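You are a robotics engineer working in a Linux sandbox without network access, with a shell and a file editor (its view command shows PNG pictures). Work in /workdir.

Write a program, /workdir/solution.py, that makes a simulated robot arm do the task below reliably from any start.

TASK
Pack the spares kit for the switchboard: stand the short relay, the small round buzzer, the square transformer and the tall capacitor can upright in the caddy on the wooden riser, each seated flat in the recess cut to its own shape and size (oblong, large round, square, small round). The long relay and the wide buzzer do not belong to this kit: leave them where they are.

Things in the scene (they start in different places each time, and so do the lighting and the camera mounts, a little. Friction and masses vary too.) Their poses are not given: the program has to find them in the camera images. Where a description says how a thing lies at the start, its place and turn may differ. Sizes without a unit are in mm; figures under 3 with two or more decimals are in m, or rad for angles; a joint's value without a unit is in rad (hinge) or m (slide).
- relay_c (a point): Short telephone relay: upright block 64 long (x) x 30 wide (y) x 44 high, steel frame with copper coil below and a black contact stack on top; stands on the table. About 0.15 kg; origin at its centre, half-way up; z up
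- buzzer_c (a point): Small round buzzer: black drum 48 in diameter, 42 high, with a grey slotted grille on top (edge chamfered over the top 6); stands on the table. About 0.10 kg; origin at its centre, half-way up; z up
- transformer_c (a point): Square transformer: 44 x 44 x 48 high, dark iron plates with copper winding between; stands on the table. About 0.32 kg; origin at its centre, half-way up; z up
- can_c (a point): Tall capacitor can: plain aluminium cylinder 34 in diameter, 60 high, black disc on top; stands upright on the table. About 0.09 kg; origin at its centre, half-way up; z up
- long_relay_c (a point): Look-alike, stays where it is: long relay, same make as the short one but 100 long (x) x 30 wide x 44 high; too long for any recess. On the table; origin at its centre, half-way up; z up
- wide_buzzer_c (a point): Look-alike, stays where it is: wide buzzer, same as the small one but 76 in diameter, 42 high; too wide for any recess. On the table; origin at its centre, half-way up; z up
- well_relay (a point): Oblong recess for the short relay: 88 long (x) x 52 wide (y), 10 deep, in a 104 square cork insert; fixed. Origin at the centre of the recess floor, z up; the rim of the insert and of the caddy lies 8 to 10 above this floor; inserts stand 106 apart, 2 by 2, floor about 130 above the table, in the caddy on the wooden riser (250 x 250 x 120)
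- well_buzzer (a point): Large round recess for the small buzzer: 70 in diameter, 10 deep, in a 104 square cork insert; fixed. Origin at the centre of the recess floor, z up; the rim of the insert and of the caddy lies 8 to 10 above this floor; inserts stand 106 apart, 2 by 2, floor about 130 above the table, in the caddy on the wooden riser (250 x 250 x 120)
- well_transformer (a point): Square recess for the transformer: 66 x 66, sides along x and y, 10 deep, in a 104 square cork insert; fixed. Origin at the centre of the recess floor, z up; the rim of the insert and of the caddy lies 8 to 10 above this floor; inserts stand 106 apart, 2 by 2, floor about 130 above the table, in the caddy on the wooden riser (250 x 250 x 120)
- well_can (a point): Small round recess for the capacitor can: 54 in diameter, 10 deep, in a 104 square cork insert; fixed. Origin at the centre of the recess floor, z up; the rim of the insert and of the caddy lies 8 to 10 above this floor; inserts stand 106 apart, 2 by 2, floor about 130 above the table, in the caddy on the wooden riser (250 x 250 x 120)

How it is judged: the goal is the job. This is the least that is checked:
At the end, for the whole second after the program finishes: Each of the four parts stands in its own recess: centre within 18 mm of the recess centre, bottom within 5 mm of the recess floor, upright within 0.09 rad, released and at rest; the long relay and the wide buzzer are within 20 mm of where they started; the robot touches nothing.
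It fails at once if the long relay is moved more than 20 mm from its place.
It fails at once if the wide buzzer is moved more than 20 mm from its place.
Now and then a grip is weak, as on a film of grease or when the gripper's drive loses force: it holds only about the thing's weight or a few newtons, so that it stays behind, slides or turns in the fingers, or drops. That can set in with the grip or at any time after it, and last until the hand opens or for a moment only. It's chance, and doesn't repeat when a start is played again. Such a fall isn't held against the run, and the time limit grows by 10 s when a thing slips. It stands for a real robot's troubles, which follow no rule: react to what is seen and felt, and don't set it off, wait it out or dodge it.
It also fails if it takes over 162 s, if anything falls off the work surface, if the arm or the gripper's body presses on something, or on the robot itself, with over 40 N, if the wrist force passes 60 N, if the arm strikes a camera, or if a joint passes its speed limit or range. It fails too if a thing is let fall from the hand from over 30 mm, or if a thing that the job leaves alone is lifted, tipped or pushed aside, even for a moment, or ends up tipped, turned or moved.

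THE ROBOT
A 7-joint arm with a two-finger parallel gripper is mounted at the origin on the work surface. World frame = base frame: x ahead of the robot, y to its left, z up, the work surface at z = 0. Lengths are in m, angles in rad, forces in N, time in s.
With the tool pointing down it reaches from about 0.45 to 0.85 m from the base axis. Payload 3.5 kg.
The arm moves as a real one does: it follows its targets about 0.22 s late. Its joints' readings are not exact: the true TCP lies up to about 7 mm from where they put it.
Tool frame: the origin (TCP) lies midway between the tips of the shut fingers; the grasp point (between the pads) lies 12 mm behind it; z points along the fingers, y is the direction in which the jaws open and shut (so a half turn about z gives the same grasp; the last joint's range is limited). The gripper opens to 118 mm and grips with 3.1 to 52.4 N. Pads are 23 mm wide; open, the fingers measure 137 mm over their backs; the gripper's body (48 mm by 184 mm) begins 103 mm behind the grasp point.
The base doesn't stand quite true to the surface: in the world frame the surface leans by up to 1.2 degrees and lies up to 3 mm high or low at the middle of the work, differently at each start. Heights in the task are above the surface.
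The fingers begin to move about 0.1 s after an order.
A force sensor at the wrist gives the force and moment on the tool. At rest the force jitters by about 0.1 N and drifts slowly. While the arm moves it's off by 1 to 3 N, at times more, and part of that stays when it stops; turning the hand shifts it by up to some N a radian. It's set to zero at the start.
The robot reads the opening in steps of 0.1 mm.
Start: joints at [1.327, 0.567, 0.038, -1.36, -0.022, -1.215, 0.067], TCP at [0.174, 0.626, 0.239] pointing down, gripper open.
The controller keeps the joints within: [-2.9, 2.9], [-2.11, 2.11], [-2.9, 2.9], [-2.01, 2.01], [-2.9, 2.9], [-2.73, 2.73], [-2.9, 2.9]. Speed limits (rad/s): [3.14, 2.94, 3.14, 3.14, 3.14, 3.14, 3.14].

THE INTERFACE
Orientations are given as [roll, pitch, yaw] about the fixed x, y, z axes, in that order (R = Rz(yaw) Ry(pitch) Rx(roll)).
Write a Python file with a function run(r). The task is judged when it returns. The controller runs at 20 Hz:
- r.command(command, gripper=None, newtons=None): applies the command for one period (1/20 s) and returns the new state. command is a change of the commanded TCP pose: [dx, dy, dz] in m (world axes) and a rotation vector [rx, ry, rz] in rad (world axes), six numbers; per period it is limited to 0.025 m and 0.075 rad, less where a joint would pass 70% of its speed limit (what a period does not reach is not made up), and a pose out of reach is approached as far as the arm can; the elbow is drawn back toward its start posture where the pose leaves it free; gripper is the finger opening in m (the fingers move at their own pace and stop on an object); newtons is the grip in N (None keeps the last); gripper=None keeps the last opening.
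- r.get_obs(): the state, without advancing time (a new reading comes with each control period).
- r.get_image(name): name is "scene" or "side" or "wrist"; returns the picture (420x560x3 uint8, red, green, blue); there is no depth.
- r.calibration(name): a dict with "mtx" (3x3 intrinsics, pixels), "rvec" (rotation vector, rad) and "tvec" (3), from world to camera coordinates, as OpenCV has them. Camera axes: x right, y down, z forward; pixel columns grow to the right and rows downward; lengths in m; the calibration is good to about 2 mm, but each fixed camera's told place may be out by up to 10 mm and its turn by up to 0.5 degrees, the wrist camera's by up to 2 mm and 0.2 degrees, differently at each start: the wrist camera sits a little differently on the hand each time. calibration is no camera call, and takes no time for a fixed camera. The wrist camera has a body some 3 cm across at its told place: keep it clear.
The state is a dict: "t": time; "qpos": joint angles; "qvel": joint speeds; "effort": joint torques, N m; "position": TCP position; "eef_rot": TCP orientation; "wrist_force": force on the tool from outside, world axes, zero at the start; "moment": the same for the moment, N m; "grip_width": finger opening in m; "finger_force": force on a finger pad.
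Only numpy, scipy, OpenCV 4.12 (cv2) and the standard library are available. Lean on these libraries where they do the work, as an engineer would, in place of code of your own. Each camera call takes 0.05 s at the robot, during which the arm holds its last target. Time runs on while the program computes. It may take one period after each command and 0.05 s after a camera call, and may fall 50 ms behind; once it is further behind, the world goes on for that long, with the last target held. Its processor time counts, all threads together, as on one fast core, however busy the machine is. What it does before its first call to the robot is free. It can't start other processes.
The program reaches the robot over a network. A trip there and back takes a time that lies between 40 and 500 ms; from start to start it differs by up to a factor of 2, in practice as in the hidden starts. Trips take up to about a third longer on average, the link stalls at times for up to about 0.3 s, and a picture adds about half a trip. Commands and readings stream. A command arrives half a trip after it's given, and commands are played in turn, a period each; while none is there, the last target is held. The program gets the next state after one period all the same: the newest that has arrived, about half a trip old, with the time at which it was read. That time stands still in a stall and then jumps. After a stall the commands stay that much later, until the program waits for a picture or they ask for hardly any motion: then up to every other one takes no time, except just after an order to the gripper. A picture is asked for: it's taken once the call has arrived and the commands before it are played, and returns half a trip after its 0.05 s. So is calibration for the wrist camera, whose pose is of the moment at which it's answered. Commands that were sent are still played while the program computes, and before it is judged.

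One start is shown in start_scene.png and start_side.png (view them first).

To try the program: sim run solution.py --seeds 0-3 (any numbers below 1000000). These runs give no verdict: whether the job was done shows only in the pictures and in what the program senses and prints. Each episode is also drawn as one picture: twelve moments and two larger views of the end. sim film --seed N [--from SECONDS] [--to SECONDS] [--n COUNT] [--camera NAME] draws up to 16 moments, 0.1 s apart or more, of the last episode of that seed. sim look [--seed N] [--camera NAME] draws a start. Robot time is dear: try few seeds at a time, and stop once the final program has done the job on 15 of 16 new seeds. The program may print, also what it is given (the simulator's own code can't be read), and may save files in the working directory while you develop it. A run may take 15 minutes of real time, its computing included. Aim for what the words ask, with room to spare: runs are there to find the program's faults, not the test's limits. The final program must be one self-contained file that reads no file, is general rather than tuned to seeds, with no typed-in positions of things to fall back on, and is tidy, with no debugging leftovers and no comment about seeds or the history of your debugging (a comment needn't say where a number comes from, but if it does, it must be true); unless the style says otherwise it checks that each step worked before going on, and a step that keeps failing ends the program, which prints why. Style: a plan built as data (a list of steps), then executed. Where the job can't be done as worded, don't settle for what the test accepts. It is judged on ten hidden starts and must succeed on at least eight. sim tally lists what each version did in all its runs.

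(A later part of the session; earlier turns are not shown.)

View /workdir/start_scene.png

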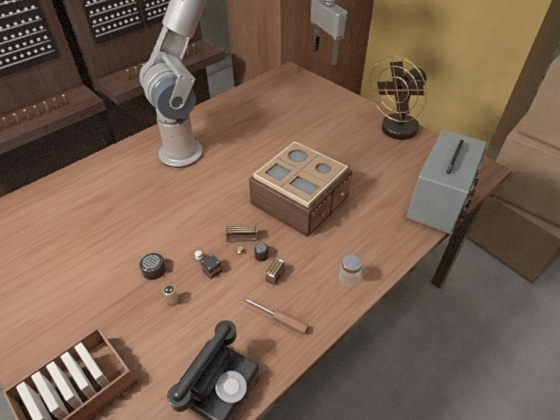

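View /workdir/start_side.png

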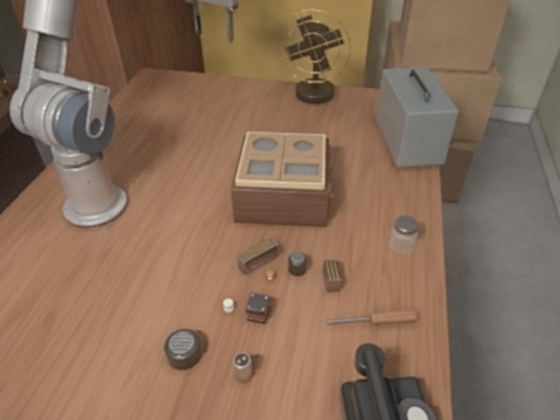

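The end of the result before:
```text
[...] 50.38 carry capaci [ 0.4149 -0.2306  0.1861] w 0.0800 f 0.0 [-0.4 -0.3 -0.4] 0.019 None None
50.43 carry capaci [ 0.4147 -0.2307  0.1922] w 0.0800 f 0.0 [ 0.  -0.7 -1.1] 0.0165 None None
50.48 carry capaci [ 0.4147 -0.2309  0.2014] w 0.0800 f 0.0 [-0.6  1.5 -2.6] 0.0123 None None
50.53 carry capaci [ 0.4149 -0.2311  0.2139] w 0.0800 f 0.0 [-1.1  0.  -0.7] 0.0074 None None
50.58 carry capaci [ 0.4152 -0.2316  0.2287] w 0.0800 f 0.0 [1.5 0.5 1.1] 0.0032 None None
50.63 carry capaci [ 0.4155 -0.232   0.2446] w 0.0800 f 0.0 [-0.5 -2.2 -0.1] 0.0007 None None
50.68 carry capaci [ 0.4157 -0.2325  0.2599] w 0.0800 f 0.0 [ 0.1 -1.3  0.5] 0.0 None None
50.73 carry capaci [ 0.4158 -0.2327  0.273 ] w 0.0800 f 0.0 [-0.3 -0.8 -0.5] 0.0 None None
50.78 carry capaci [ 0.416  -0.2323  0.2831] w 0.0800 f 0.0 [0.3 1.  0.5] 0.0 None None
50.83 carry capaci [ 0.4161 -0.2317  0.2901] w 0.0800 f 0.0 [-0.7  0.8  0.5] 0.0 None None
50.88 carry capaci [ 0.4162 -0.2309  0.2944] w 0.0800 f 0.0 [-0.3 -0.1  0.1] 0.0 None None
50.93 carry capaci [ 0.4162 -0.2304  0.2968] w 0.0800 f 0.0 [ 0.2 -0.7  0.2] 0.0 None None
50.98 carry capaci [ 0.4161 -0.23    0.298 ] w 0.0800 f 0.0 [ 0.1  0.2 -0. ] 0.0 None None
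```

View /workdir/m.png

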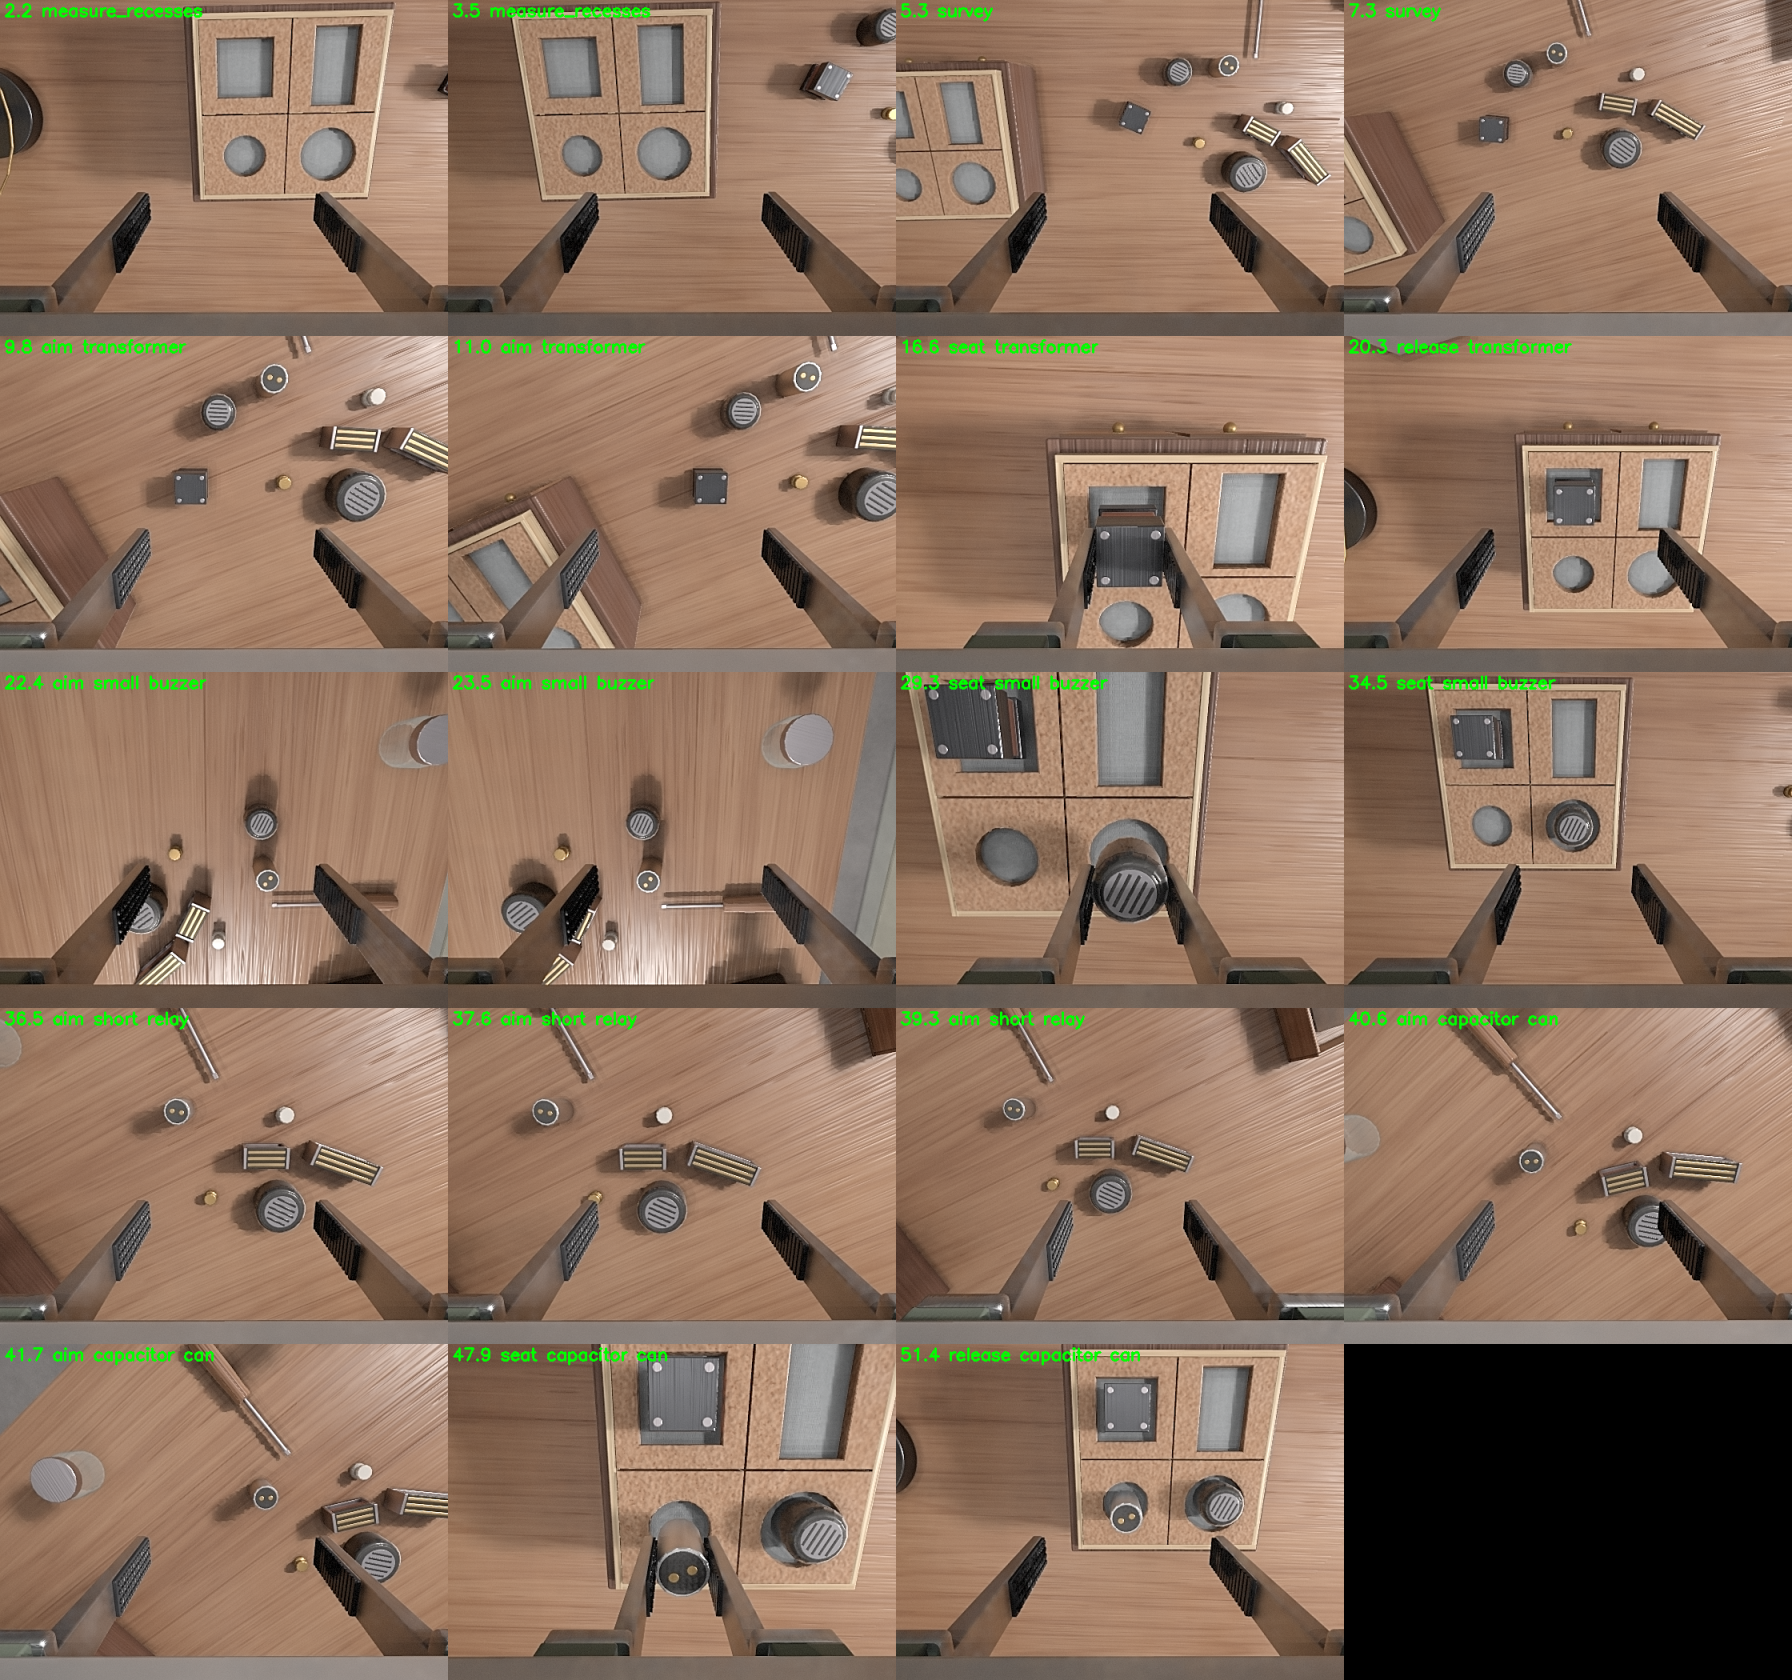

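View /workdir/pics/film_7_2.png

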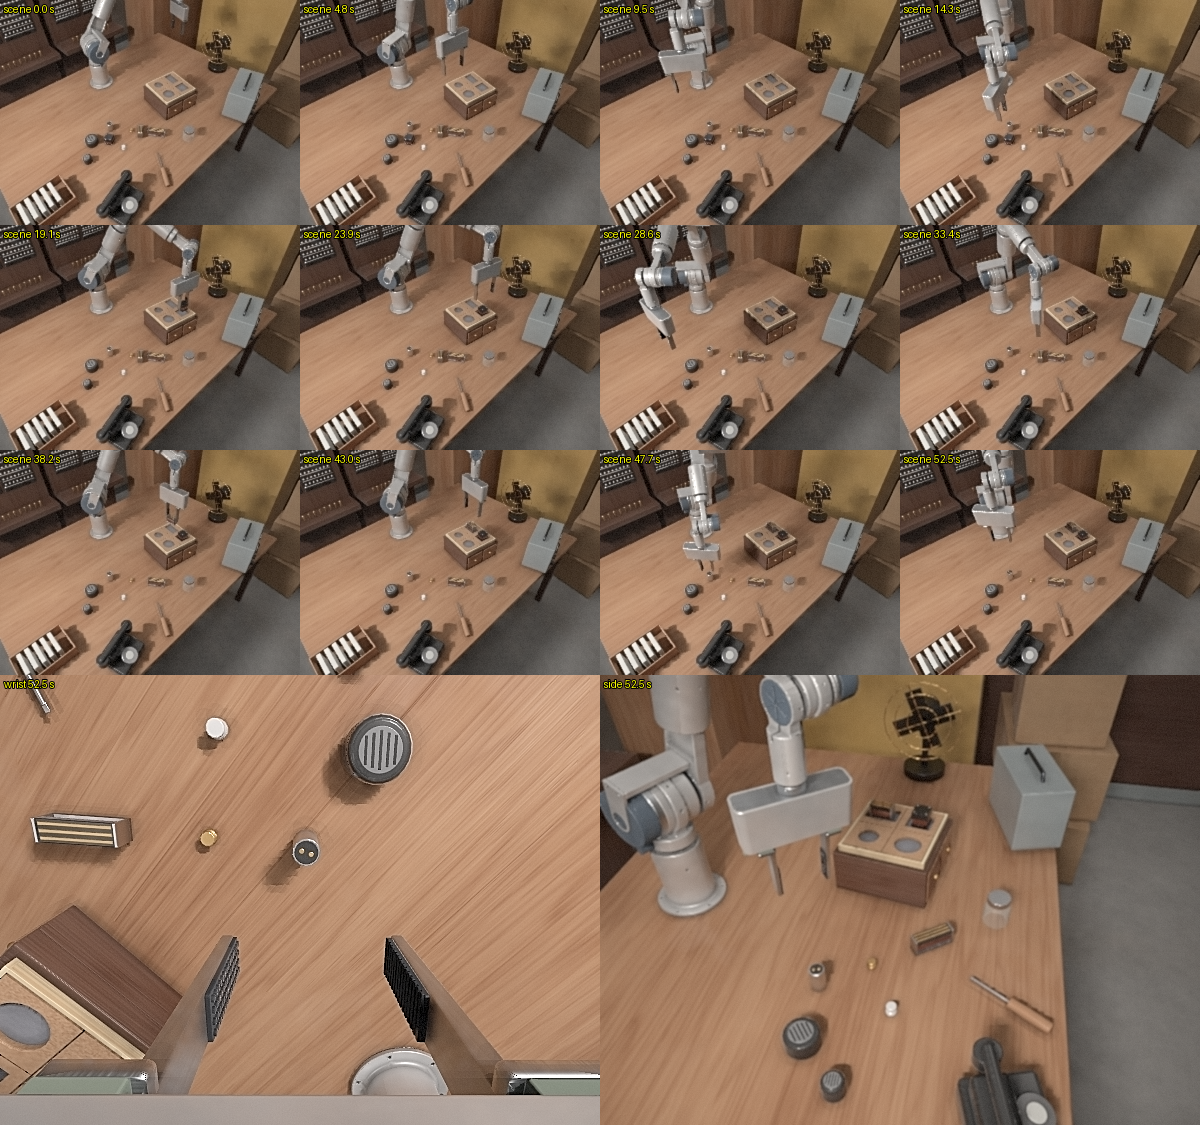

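```bash
cd /workdir; cat > ed.py <<'E'
s=open('solution.py').read()
def rep(a,b):
    global s
    assert s.count(a)==1,(a,s.count(a)); s=s.replace(a,b)
def between(a,b,new):
    global s
    i=s.index(a); j=s.index(b,i) if b else len(s); s=s[:i]+new+s[j:]
def save(): open('solution.py','w').write(s)
E
cat > p1.py <<'E'
from ed import *
rep("GRIP_FORCE, SEAT_GRIP_FORCE, CONTACT_FORCE = 40.0, 18.0, 4.0","GRIP_FORCE, CONTACT_FORCE = 28.0, 4.0")
rep("STEP_LENGTH, STEP_TURN = 0.023, 0.07","STEP_LENGTH, STEP_TURN = 0.02, 0.065")
rep("FINGER_THICKNESS, FINGER_WIDTH = 0.012, 0.023","FINGER_THICKNESS, FINGER_WIDTH = 0.011, 0.023")
rep("JAW_MARGIN = 0.010             # gap on each side of a part before gripping it","JAW_GAPS = (0.010, 0.006)      # on each side of a part before gripping it: roomy, tight")
rep("from collections import Counter","from collections import Counter, deque")
rep('''

# ---------------------------------------------------------------- drawings''','''

RISER_POINTS = patch(RISER_SIZE + 0.01, RISER_SIZE + 0.01, spacing=0.0014)
BODY_POINTS = np.vstack([patch(0.048, 0.184, 0.008) + [0, 0, -0.115],      # gripper body, tool frame
                         patch(0.04, 0.04, 0.008) + [0.08, 0, -0.185]])    # wrist camera


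# ---------------------------------------------------------------- drawings''')
rep('''        self.clear = np.ones(rgb.shape[:2], np.uint8)
        for corners in blockers:
            cv2.fillConvexPoly(self.clear, cv2.convexHull(np.int32(self.project(corners))), 0)
''','''        self.clear = self.outside(blockers)

    def outside(self, solids):
        """Mask of the pixels that show none of these convex solids, each given by its points."""
        mask = np.ones(self.rgb.shape[:2], np.uint8)
        for points in solids:
            if np.all((points - self.eye) @ self.projection[2] > 0.01):
                cv2.fillConvexPoly(mask, cv2.convexHull(np.int32(self.project(points))), 0)
        return mask
''')
rep('''    def not_table(self):
        """Mask of the pixels whose colour is not that of the table, in light or in shadow."""''','''    @cached_property
    def not_table(self):
        """Mask of the pixels whose colour is not that of the table, in light or in shadow."""''')
rep("from itertools","from functools import cached_property\nfrom itertools")
between("class ClearanceMap","    def cells",'''class ClearanceMap:
    """Distance to the nearest obstacle, on a level square about a point.

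    Obstacles are the known solids, and whatever else most views agree is not table.
    """

    RES, CELLS = 0.002, 161

    def __init__(self, around, views, solid_points):
        self.corner = around - np.array([1, 1, 0]) * self.RES * (self.CELLS // 2)
        votes, looks = np.zeros((2, self.CELLS, self.CELLS))
        for view, usable in views:
            votes += view.from_above(view.not_table * usable, self.corner, self.CELLS, self.RES)
            looks += view.from_above(usable, self.corner, self.CELLS, self.RES)
        edges = np.arange(self.CELLS + 1) - 0.5
        solid = np.histogram2d(*self.cells(solid_points), bins=[edges, edges])[0] > 0
        clutter = np.uint8((votes > 0.7 * looks) & (votes >= 2))
        solid |= cv2.morphologyEx(clutter, cv2.MORPH_OPEN, np.ones((2, 2))) > 0
        outside, inside = (cv2.distanceTransform(np.uint8(m), cv2.DIST_L2, 5) for m in (~solid, solid))
        self.distance = (np.minimum(outside, self.CELLS) - inside) * self.RES

''')
between("    def mark(","    def least","")
between("    def overreach","    def within_reach",'''    def overreach(self, spare=0.012):
        """How far the wrist is beyond (+) or short of (-) its range, less `spare` at each end."""
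        distance = np.linalg.norm(self.position - self.rotation.apply([0, 0, WRIST_TO_TCP]) - SHOULDER)
        return distance - np.clip(distance, WRIST_RANGE[0] + spare, WRIST_RANGE[1] - spare)

    def reachable(self, spare=0.012):
        return self.overreach(spare) == 0 and abs(self.twist) < MAX_TWIST

''')
rep("WRIST_RANGE = (0.507, 0.885)   # usable distances from shoulder to wrist","WRIST_RANGE = (0.497, 0.895)   # usable distances from shoulder to wrist")
rep("np.hanning(9)[1:-1]","np.hanning(12)[1:-1]")
between("    def arrive","    def set_jaws",'''    def settle(self):
        """Wait until the readings show the hand at rest at its target."""
        recent = deque(maxlen=4)
        for _ in range(80):
            before = self.state["t"]
            self.wait(1)
            if self.state["t"] == before:
                continue
            position, rotation = self.measured()
            error = np.r_[position - self.target.position, 0.3 * (rotation * self.target.rotation.inv()).as_rotvec()]
            recent.append(error)
            if len(recent) == recent.maxlen and np.ptp(recent, axis=0).max() < 0.0004 and abs(error).max() < 0.004:
                return
        self.target = Pose(self.measured()[0], self.state["eef_rot"][2], self.state["eef_rot"][1])
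        raise StepFailed("the hand did not reach its target")

    def touch_down(self, lowest, watch=None):
        """Creep down until something pushes back; False if nothing does above z = `lowest`.

        The target leads the measured hand by only a few millimetres, which bounds the
        force however late the readings are.
        """
        self.settle()
        unloaded = self.state["wrist_force"][2]
        lead = 0.003 + self.state["position"][2] - self.target.position[2]
        for _ in range(400):
            if watch:
                watch()
            z = self.state["position"][2]
            if self.state["wrist_force"][2] - unloaded > CONTACT_FORCE or unloaded > 2 * CONTACT_FORCE:
                self.send(self.target.at(z - lead + 0.003))
                return True
            if z < lowest:
                break
            self.send(self.target.moved(-UP * np.clip(self.target.position[2] - z + lead, 0, 0.0005)))
        return False

''')
rep('''    def look(self, settle=7):
        """A wrist picture taken at rest, with the hand masked out."""
        self.wait(settle)''','''    def look(self):
        """A wrist picture taken at rest, with the hand masked out."""
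        self.settle()''')
rep("    def set_jaws(self, opening, force=None):\n        self.send(self.target, opening, force)","    def set_jaws(self, opening):\n        self.send(self.target, opening)")
rep("def send(self, pose, opening=None, force=None)","def send(self, pose, opening=None)")
rep("command(change, opening, force)","command(change, opening, GRIP_FORCE)")
between("@dataclass\nclass Grasp",None,'''@dataclass
class Hold:
    """How a part sits in the hand."""
    top: np.ndarray    # centre of its top face, tool frame
    yaw: float         # its yaw less the hand's
    pitch: float       # the hand's pitch at which it is upright


@dataclass
class Grasp:
    pose: Pose
    width: float
    opening: float
    clearance: float


class Job:
    """What is known about the scene, and the steps that the plan is made of."""

    def __init__(self, robot):
        self.arm = Arm(robot)
        self.caddy = None          # sighting of the middle of the four recess floors
        self.caddy_lookout = None  # hand pose from which the caddy is photographed
        self.caddy_views = []
        self.recesses = {}         # part -> sighting of its recess floor
        self.tops = {}             # part -> latest sighting of its top face
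        self.table_views = []      # (view, usable pixels) pairs that show the clutter
        self.grasp = None
        self.hold = None
        self.rest = None           # hand pose at which the held part can be let go

    # Finding things

    def find_caddy(self):
        ahead = np.array([WRIST_RANGE[0], 0, FLOOR_HEIGHT])
        seen = [self.arm.fixed_view(name).search(CADDY_FACE, ahead, 0.7, res=0.006)[0] for name in ("side", "scene")]
        self.caddy = max(seen, key=lambda s: s.score)
        if self.caddy.score < 0.5:
            raise StepFailed("the caddy is not in view")
        bearing = azimuth(self.caddy.centre)
        yaw = bearing + wrap(self.caddy.yaw - bearing, np.pi / 2)
        self.caddy_lookout = Pose(self.caddy.centre + turn(yaw).apply([-0.05, 0, 0.19]), yaw)

    def view_caddy(self):
        self.caddy_views = self.arm.stereo(self.caddy_lookout, 0.16)

    def measure_recesses(self):
        self.view_caddy()
        views, yaw = self.caddy_views, self.caddy_lookout.yaw
        slots = self.caddy.centre + turn(yaw).apply(list(product((-1, 1), (-1, 1), [0]))) * INSERT_PITCH / 2
        turns = [yaw, yaw + np.pi / 2]
        scores = [[sum(view.search(part.recess, slot, 0.03, turns=turns)[0].score for view in views)
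                   for slot in slots] for part in KIT]
        for part, slot in zip(KIT, slots[linear_sum_assignment(scores, maximize=True)[1]]):
            seen = [view.find(part.recess, slot, 0.03, turns=turns) for view in views]
            if min(s.score for s in seen) < 0.8:
                raise StepFailed(f"the recess for the {part.name} was not recognised")
            # What shows is the floor cropped by the rim, so it appears half-way up the recess.
            recess = fuse(seen)
            self.recesses[part] = replace(recess, centre=recess.centre - UP * RECESS_DEPTH / 2)
        floors = np.array([recess.centre for recess in self.recesses.values()])
        spokes = floors - floors.mean(axis=0)
        if np.any(abs(np.linalg.norm(spokes, axis=1) - INSERT_PITCH / np.sqrt(2)) > 0.006):
            raise StepFailed("the recesses do not lie two by two")
        yaw += np.mean([wrap(azimuth(spoke) - np.pi / 4 - yaw, np.pi / 2) for spoke in spokes])
        self.caddy = Sighting(floors.mean(axis=0), yaw)

    def stations(self):
        """Viewpoints that cover the arm's reach, on the side away from the caddy first."""
        side = -np.sign(azimuth(self.caddy.centre))
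        arcs = [(0.52, (0.0, 0.3, 0.6, 0.9)), (0.68, (0.6, 0.15, -0.3, -0.6))]
        return [Pose.from_polar(radius, side * b, SURVEY_HEIGHT) for radius, bearings in arcs for b in bearings]

    def survey(self):
        """Sweep the table until every part and look-alike is recognised."""
        candidates, views = [], []
        for station in self.stations():
            self.arm.travel(station)
            view = self.arm.look()
            views.append(view)
            for part in KIT + LOOK_ALIKES:
                rough = view.search(part.face, at_height(station.position, part.height), 0.25, count=2, res=0.002)
                candidates += [(part, view.refine(part.face, guess)) for guess in rough if guess.score > 0.3]
            self.tops = {}
            for part, seen in sorted(candidates, key=lambda c: -c[1].score):
                if seen.score > GOOD_MATCH and part not in self.tops and not self.taken(seen, part):
                    self.tops[part] = seen
            missing = [part.name for part in KIT + LOOK_ALIKES if part not in self.tops]
            if not missing and len(views) >= 3:
                for part in KIT + LOOK_ALIKES:
                    self.relocate(part, views, 0.02)
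                self.table_views = self.without_parts(views)
                return
        raise StepFailed("could not find the " + ", ".join(missing))

    def taken(self, seen, part):
        """Whether another part already accounts for this sighting."""
        return any(np.linalg.norm((seen.centre - top.centre)[:2]) < 0.03
                   for other, top in self.tops.items() if other is not part)

    def relocate(self, part, views, reach):
        """Update where a part stands; returns the number of views that show it."""
        seen = [view.find(part.face, self.tops[part].centre, reach) for view in views]
        seen = [s for s in seen if s.score > FAIR_MATCH and not self.taken(s, part)]
        if seen:
            self.tops[part] = fuse(seen)
        return len(seen)

    def footprint(self, part):
        return self.tops[part].centre + turn(self.tops[part].yaw).apply(part.footprint)

    def without_parts(self, views):
        """Pair each view with the mask of its pixels that show neither the hand nor a part."""
        solids = [np.vstack([self.footprint(part) - UP * drop for drop in (0, part.height)]) for part in self.tops]
        return [(view, cv2.erode(view.clear * view.outside(solids), np.ones((9, 9)))) for view in views]

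    # Choosing poses

    def seated_pose(self, part, hold, spare=0.012):
        """The hand pose that stands the held part in the middle of its recess, if one can be reached."""
        recess = self.recesses[part]
        yaw = self.caddy.yaw
        if part.symmetry:
            yaw += wrap(recess.yaw - hold.yaw - yaw, part.symmetry)
        for offset in sorted(np.arange(-np.pi, np.pi, part.symmetry or np.pi / 4), key=abs):
            pose = Pose(recess.centre + UP * part.height, yaw + offset, hold.pitch)
            pose = pose.moved(-pose.rotation.apply(hold.top))
            if pose.reachable(spare):
                return pose
        return None

    def hold_from(self, part, pose):
        top = self.tops[part]
        return Hold(pose.rotation.inv().apply(top.centre - pose.position), top.yaw - pose.yaw, pose.pitch)

    def choose_grasp(self, part, views):
        """The workable grasp that leaves the most room around fingers, body and camera."""
        top = self.tops[part]
        tips = top.centre - UP * (part.height - TIP_HEIGHT)
        riser = self.caddy.centre + turn(self.caddy.yaw).apply(RISER_POINTS)
        if tips[2] > self.caddy.centre[2]:
            views, riser = [], riser[:0]
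        others = [self.footprint(other) for other in self.tops if other is not part]
        low = ClearanceMap(tips, views, np.vstack(others + [riser]))
        high = ClearanceMap(tips + UP * 0.1, views, riser)

        options = []
        for offset in np.arange(0, 2 * np.pi, np.pi / 2 if part.symmetry else np.pi / 18):
            yaw = top.yaw + offset
            width = part.size[1] if abs(np.cos(offset)) > 0.5 else part.size[0]
            # Near the base the arm reaches only with the hand leaning.
            poses = (Pose(tips, yaw, pitch) for pitch in sorted(np.linspace(-0.36, 0.36, 19), key=abs))
            pose = next((p for p in poses if p.reachable() and self.seated_pose(part, self.hold_from(part, p))), None)
            for gap in JAW_GAPS if pose else ():
                sweep = gap + FINGER_THICKNESS
                fingers = np.vstack([patch(FINGER_WIDTH, sweep) + [0, s * (width + sweep) / 2, 0] for s in (-1, 1)])
                clearance = min(low.least(tips + turn(yaw).apply(fingers)),
                                high.least(tips + pose.rotation.apply(BODY_POINTS)) - 0.005)
                merit = (min(clearance, 0.02) + min(clearance, 0.007) + 1.5 * gap
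                         - 0.003 * abs(pose.twist) - 0.02 * abs(pose.pitch) - 0.2 * width)
                options.append((merit, Grasp(pose, width, width + 2 * gap, clearance)))
        if not options:
            raise StepFailed("it is out of reach")
        return max(options, key=lambda option: option[0])[1]

    # Moving a part

    def aim(self, part):
        """Measure the part from close by and settle on a grasp."""
        pose = self.choose_grasp(part, self.table_views).pose
        views = self.arm.stereo(pose.at(max(TRAVEL_HEIGHT, pose.position[2] + 0.19)), 0.14)
        if not self.relocate(part, views, 0.03):
            raise StepFailed("it does not stand where it was seen")
        self.grasp = self.choose_grasp(part, self.table_views + self.without_parts(views))
        if self.grasp.clearance < 0.002:
            raise StepFailed("there is no room for the fingers", postpone=True)

    def pick(self, part):
        arm, grasp = self.arm, self.grasp
        arm.set_jaws(grasp.opening)
        arm.travel(grasp.pose.at(TRAVEL_HEIGHT))
        arm.move(grasp.pose.moved(UP * 0.06))
        arm.settle()
        if not arm.await_jaws(lambda width, _: abs(width - grasp.opening) < 0.002):
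            raise StepFailed("the jaws did not take their opening")
        arm.move(grasp.pose, speed=0.15, watch=self.check_unobstructed(arm.state["wrist_force"][2]))
        arm.settle()
        self.rest, self.hold = grasp.pose, self.hold_from(part, grasp.pose)
        arm.set_jaws(0.0)
        arm.await_jaws(lambda width, force: force > GRIP_FORCE / 2 or width < grasp.width - 0.006)
        if abs(arm.state["grip_width"] - grasp.width) > 0.005:
            raise StepFailed("the jaws did not close on it")
        if arm.state["finger_force"] < GRIP_FORCE / 2:
            raise StepFailed("the grip is weak")

    def check_unobstructed(self, unloaded):
        def watch():
            if self.arm.state["wrist_force"][2] - unloaded > 2 * CONTACT_FORCE:
                self.arm.send(self.arm.target.moved(UP * STEP_LENGTH))
                raise StepFailed("the hand met something on its way down")
        return watch

    def holding(self):
        return self.hold is not None and self.arm.state["grip_width"] > self.grasp.width - 0.006

    def check_held(self):
        if not self.holding():
            raise StepFailed("it slipped out of the fingers")

    def carry(self, part):
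        arm = self.arm
        seated = self.seated_pose(part, self.hold)
        arm.move(arm.target.moved(UP * 0.05), speed=0.3, watch=self.check_held)
        arm.travel(seated.at(TRAVEL_HEIGHT), watch=self.check_held)
        self.rest = seated
        arm.move(seated.moved(UP * HOVER), watch=self.check_held)

    def align(self, part):
        """See whether the part has slid or turned in the fingers, and allow for it."""
        view = self.arm.look()
        self.check_held()
        hold = view.held(part, self.hold, *self.arm.measured())
        if hold is None:
            raise StepFailed("its top is not to be seen between the fingers")
        print("HOLD", hold.top - self.hold.top, round(hold.pitch - self.hold.pitch, 3))
        if np.linalg.norm(hold.top - self.hold.top) > 0.005 or abs(hold.pitch - self.hold.pitch) > 0.12:
            seated = self.seated_pose(part, hold, spare=0.003)
            if seated is None:
                raise StepFailed("it has turned too far in the fingers")
            self.hold, self.rest = hold, seated
            self.arm.move(seated.moved(UP * HOVER), speed=0.5, watch=self.check_held)

    def seat(self, part):
        self.arm.move(self.rest.moved(UP * (RECESS_DEPTH + 0.002)), speed=0.2, watch=self.check_held)
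        if not self.arm.touch_down(self.rest.position[2] - 0.008, self.check_held):
            raise StepFailed("it did not meet the recess floor")
        print("CONTACT", self.arm.state["position"] - self.rest.position)

    def release(self, part):
        arm = self.arm
        opening = max(self.grasp.opening, arm.state["grip_width"] + 0.008)
        arm.set_jaws(opening)
        if not arm.await_jaws(lambda width, _: width > opening - 0.003):
            raise StepFailed("the jaws did not open")
        self.hold = None
        self.withdraw()

    def withdraw(self):
        """Raise the empty hand straight up, then open it."""
        arm = self.arm
        arm.move(arm.target.moved(UP * 0.06), speed=0.3)
        arm.travel(arm.target.at(max(TRAVEL_HEIGHT, arm.target.position[2])))
        arm.set_jaws(FULL_OPEN)

    def inspect(self, part):
        self.view_caddy()
        self.confirm(part)

    def confirm(self, part):
        """Check in the latest pictures of the caddy that the part is seated."""
        recess = self.recesses[part]
        self.tops[part] = replace(recess, centre=recess.centre + UP * part.height)
        if not self.relocate(part, self.caddy_views, 0.03):
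            raise StepFailed("it does not stand in its recess")
        print("PLACED", self.tops[part].centre - recess.centre - UP * part.height, round(self.tops[part].score, 2))
        if not self.is_seated(part):
            raise StepFailed("it stands on the rim of its recess")

    def is_seated(self, part):
        """Whether the part's whole outline lies inside its recess, at the height of the floor."""
        recess = self.recesses[part]
        outline = turn(-recess.yaw).apply(self.footprint(part) - recess.centre)
        spread = np.linalg.norm(2 * outline[:, :2] / part.recess_size, np.inf if part.symmetry else 2, axis=1)
        return spread.max() < 1.0 and abs(outline[0, 2] - part.height) < 0.012

    # Recovering

    def recover(self, part):
        """Set down whatever is still in the hand, then find the part again."""
        arm = self.arm
        lost_at = replace(arm.target, position=arm.measured()[0])
        if self.holding():
            if np.linalg.norm((arm.target.position - self.rest.position)[:2]) > 0.02:
                arm.travel(self.rest.at(TRAVEL_HEIGHT))
                arm.move(self.rest.moved(UP * HOVER))
            arm.touch_down(self.rest.position[2] - 0.008)
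            lost_at = self.rest
            self.release(part)
        else:
            self.hold = None
            self.withdraw()
        lookout = Pose(at_height(lost_at.position, SURVEY_HEIGHT), azimuth(lost_at.position))
        for station in [lookout, self.caddy_lookout] + self.stations():
            arm.travel(station)
            view = arm.look()
            rough = [guess for level in (0, self.caddy.centre[2] + RECESS_DEPTH / 2) for guess in
                     view.search(part.face, at_height(station.position, level + part.height), 0.25, count=3, res=0.002)]
            seen = [view.refine(part.face, guess) for guess in rough if guess.score > 0.3]
            seen = [s for s in seen if s.score > GOOD_MATCH and not self.taken(s, part)]
            if seen:
                self.tops[part] = max(seen, key=lambda s: s.score)
                return
        raise StepFailed("it is nowhere to be seen standing upright")


# ------------------------------------------------------------------------ plan

@dataclass(frozen=True)
class Step:
    action: Callable
    part: Optional[Part] = None

    def __str__(self):
        return self.action.__name__.replace("_", " ") + (f" ({self.part.name})" if self.part else "")


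def packing_steps(part):
    return [Step(action, part) for action in
            (Job.aim, Job.pick, Job.carry, Job.align, Job.seat, Job.release, Job.inspect)]


def build_plan():
    plan = [Step(Job.find_caddy), Step(Job.measure_recesses), Step(Job.survey)]
    for part in KIT:
        plan += packing_steps(part)
    return plan + [Step(Job.confirm, part) for part in KIT]


def replan(remaining, failed, postpone):
    """The steps to take after one has failed: its part is packed anew, now or after the others."""
    if failed.part is None:
        return [failed] + remaining
    others = [step for step in remaining if step.part is not failed.part and step.action is not Job.confirm]
    again = packing_steps(failed.part)
    work = others + again if postpone else [Step(Job.recover, failed.part)] + again + others
    return work + [Step(Job.confirm, part) for part in KIT]


def execute(job, plan):
    failures = Counter()
    while plan:
        step, *plan = plan
        try:
            step.action(job, step.part) if step.part else step.action(job)
        except StepFailed as failure:
            failures[step] += 1
            print(f"{job.arm.state['t']:.1f} s: {step} failed: {failure}")
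            if failures[step] == MAX_TRIES:
                print(f"Stopping: {step} failed {MAX_TRIES} times.")
                return
            plan = replan(plan, step, failure.postpone)
    print("Kit packed: all four parts were seen seated in their recesses.")


def run(r):
    execute(Job(r), build_plan())
''')
rep('''    """A step did not have the result it should."""
''','''    """A step did not have the result it should; `postpone` if packing the others first may help."""

    def __init__(self, reason, postpone=False):
        super().__init__(reason)
        self.postpone = postpone
''')
rep("GOOD_MATCH = 0.72\n","HOVER = 0.04                   # above the seated pose; a part that has slid still clears the rim\n\nGOOD_MATCH, FAIR_MATCH = 0.72, 0.62   # to recognise a face anywhere, and where it is expected\nMAX_TRIES = 4\n")
rep("    def footprint(self):\n        points","    @cached_property\n    def footprint(self):\n        points")
rep('''    @cached_property
    def not_table''','''    def held(self, part, hold, position, hand):
        """How a part sits in the hand now, given how it was gripped; None if its top is not seen."""
        residual = self.mismatch(part.face, np.linalg.norm(position + hand.apply(hold.top) - self.eye))

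        def misfit(p):
            return residual(position + hand.apply(p[:3]), hand * turn(0, p[4], np.pi).inv() * turn(p[3]))

        def fitted(start):
            return least_squares(misfit, start, x_scale=[0.001, 0.001, 0.002, 0.04, 0.08], ftol=1e-3, max_nfev=20)

        gripped = np.r_[hold.top, hold.yaw, hold.pitch]
        fit = fitted(gripped)
        if 1 - fit.cost < GOOD_MATCH:
            shifts = product(np.arange(-0.021, 0.022, 0.003), [0], np.arange(0, 0.03, 0.005), [0], (-0.5, 0, 0.5))
            starts = sorted((gripped + shift for shift in shifts), key=lambda p: np.linalg.norm(misfit(p)))
            fit = min([fit] + [fitted(start) for start in starts[:5]], key=lambda f: f.cost)
        return Hold(fit.x[:3], *fit.x[3:]) if 1 - fit.cost > FAIR_MATCH else None

    @cached_property
    def not_table''')
save()
E
python3 p1.py; cat solution.py dbg_tail.py > dbg.py; sim run dbg.py --seeds 1-4
```

```text
seed 1: ran (107.32 s, 6.03 s of it while the program computed)
  peaks (forces smoothed over 0.04 s; joint_speed as a share of its limit): {'wrist_N': 26.48, 'joint_speed': 0.39}
  printed:
    0.1-5.1 measure_recesses  ([(array([0.395 , 0.3032, 0.128 ]), 0.99)], np.float64(0.15360987160794898))
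    5.1-14.9 survey  ([('short r', 0.93), ('long re', 0.91), ('capacit', 0.91), ('wide bu', 0.88), ('small b', 0.88), ('transfo', 0.85)], 3)
    14.9-21.6 aim transformer (array([ 0.6934, -0.0216,  0.0109, -2.2666,  0.    ]), 0.044, np.float32(0.059), 0.88)
    34.1 s: align (transformer) failed: its top is not to be seen between the fingers
    47.2-51.6 aim transformer (array([ 0.4996,  0.6549,  0.1507, -0.4969,  0.    ]), 0.044, np.float32(0.317), 0.82)
    59.2 s: align (transformer) failed: its top is not to be seen between the fingers
    71.5-75.9 aim transformer (array([ 0.4987,  0.6562,  0.1497, -0.4958,  0.    ]), 0.044, np.float32(0.317), 0.82)
    83.6 s: align (transformer) failed: its top is not to be seen between the fingers
    93.4-97.9 aim transformer (array([ 0.4976,  0.6569,  0.1458, -0.5062,  0.    ]), 0.044, np.float32(0.317), 0.86)
    105.7 s: align (transformer) failed: its top is not to be seen between the fingers
    Stopping: align (transformer) failed 4 times.
    log 382113
seed 2: ran (100.36 s, 5.23 s of it while the program computed)
  peaks (forces smoothed over 0.04 s; joint_speed as a share of its limit): {'wrist_N': 15.08, 'joint_speed': 0.38}
  printed:
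    0.0-4.8 measure_recesses  ([(array([0.5612, 0.2408, 0.1281]), 1.0)], np.float64(-0.1602833280123472))
    4.8-14.5 survey  ([('capacit', 0.95), ('long re', 0.94), ('short r', 0.95), ('transfo', 0.91), ('wide bu', 0.83), ('small b', 0.82)], 3)
    14.5-20.1 aim transformer (array([ 0.5664, -0.5413,  0.0132,  1.12  ,  0.    ]), 0.044, np.float32(0.03), 0.9)
    30.4 s: align (transformer) failed: its top is not to be seen between the fingers
    40.9-46.0 aim transformer (array([ 0.6105,  0.4034,  0.1449, -0.559 ,  0.    ]), 0.044, np.float32(0.317), 0.82)
    53.6 s: align (transformer) failed: its top is not to be seen between the fingers
    63.6-68.9 aim transformer (array([ 0.61  ,  0.4038,  0.1446, -0.5608,  0.    ]), 0.044, np.float32(0.317), 0.81)
    76.4 s: align (transformer) failed: its top is not to be seen between the fingers
    86.4-91.2 aim transformer (array([ 0.6109,  0.4041,  0.1477, -0.559 ,  0.    ]), 0.044, np.float32(0.317), 0.82)
    98.7 s: align (transformer) failed: its top is not to be seen between the fingers
    Stopping: align (transformer) failed 4 times.
    log 367469
seed 3: stopped at 162.01 s: out of time (162.01 s, 9.88 s of it while the program computed)
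  peaks (forces smoothed over 0.04 s; joint_speed as a share of its limit): {'wrist_N': 14.29, 'joint_speed': 0.3}
  printed:
    0.1-5.5 measure_recesses  ([(array([0.566 , 0.3421, 0.1258]), 1.0)], np.float64(0.018946972053855066))
    5.5-14.6 survey  ([('short r', 0.95), ('long re', 0.94), ('capacit', 0.93), ('wide bu', 0.9), ('small b', 0.89), ('transfo', 0.91)], 3)
    14.6-20.9 aim transformer (array([ 0.5539, -0.0349,  0.0147, -0.3591,  0.    ]), 0.044, np.float32(0.065), 0.9)
    30.9 s: align (transformer) failed: its top is not to be seen between the fingers
    65.8-70.2 aim transformer (array([ 0.6611,  0.5432,  0.1472, -0.534 ,  0.    ]), 0.044, np.float32(0.317), 0.77)
    78.1 s: align (transformer) failed: its top is not to be seen between the fingers
    110.5-114.8 aim transformer (array([ 0.6612,  0.5428,  0.1467, -0.5291,  0.    ]), 0.044, np.float32(0.317), 0.77)
    122.9 s: align (transformer) failed: its top is not to be seen between the fingers
    155.4-159.7 aim transformer (array([ 0.6612,  0.5435,  0.1462, -0.5251,  0.    ]), 0.044, np.float32(0.317), 0.77)
    log 361812
seed 4: ran (123.6 s, 8.87 s of it while the program computed)
  peaks (forces smoothed over 0.04 s; joint_speed as a share of its limit): {'wrist_N': 13.59, 'joint_speed': 0.36}
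  printed:
    0.1-6.0 measure_recesses  ([(array([0.6372, 0.1639, 0.1252]), 1.0)], np.float64(-0.1611386085148638))
    6.0-21.6 survey  ([('long re', 0.95), ('short r', 0.94), ('capacit', 0.93), ('wide bu', 0.9), ('transfo', 0.9), ('small b', 0.85)], 5)
    21.6-27.6 aim transformer (array([ 0.476 , -0.3058,  0.0193, -0.3759,  0.12  ]), 0.044, np.float32(0.046), 0.91)
    37.5 s: align (transformer) failed: its top is not to be seen between the fingers
    53.4-58.3 aim transformer (array([ 0.6576,  0.2512,  0.1442, -0.3998,  0.    ]), 0.044, np.float32(0.317), 0.8)
    66.1 s: align (transformer) failed: its top is not to be seen between the fingers
    81.5-86.1 aim transformer (array([ 0.6576,  0.2509,  0.1427, -0.4058,  0.    ]), 0.044, np.float32(0.317), 0.8)
    93.9 s: align (transformer) failed: its top is not to be seen between the fingers
    109.5-114.0 aim transformer (array([ 0.6581,  0.2506,  0.1428, -0.4054,  0.    ]), 0.044, np.float32(0.317), 0.79)
    121.9 s: align (transformer) failed: its top is not to be seen between the fingers
    Stopping: align (transformer) failed 4 times.
    log 361027
seed 1 drawn, picture: /workdir/pics/film_11_1.png
seed 2 drawn, picture: /workdir/pics/film_11_2.png
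seed 3 drawn, picture: /workdir/pics/film_11_3.png
seed 4 drawn, picture: /workdir/pics/film_11_4.png
4 run
```

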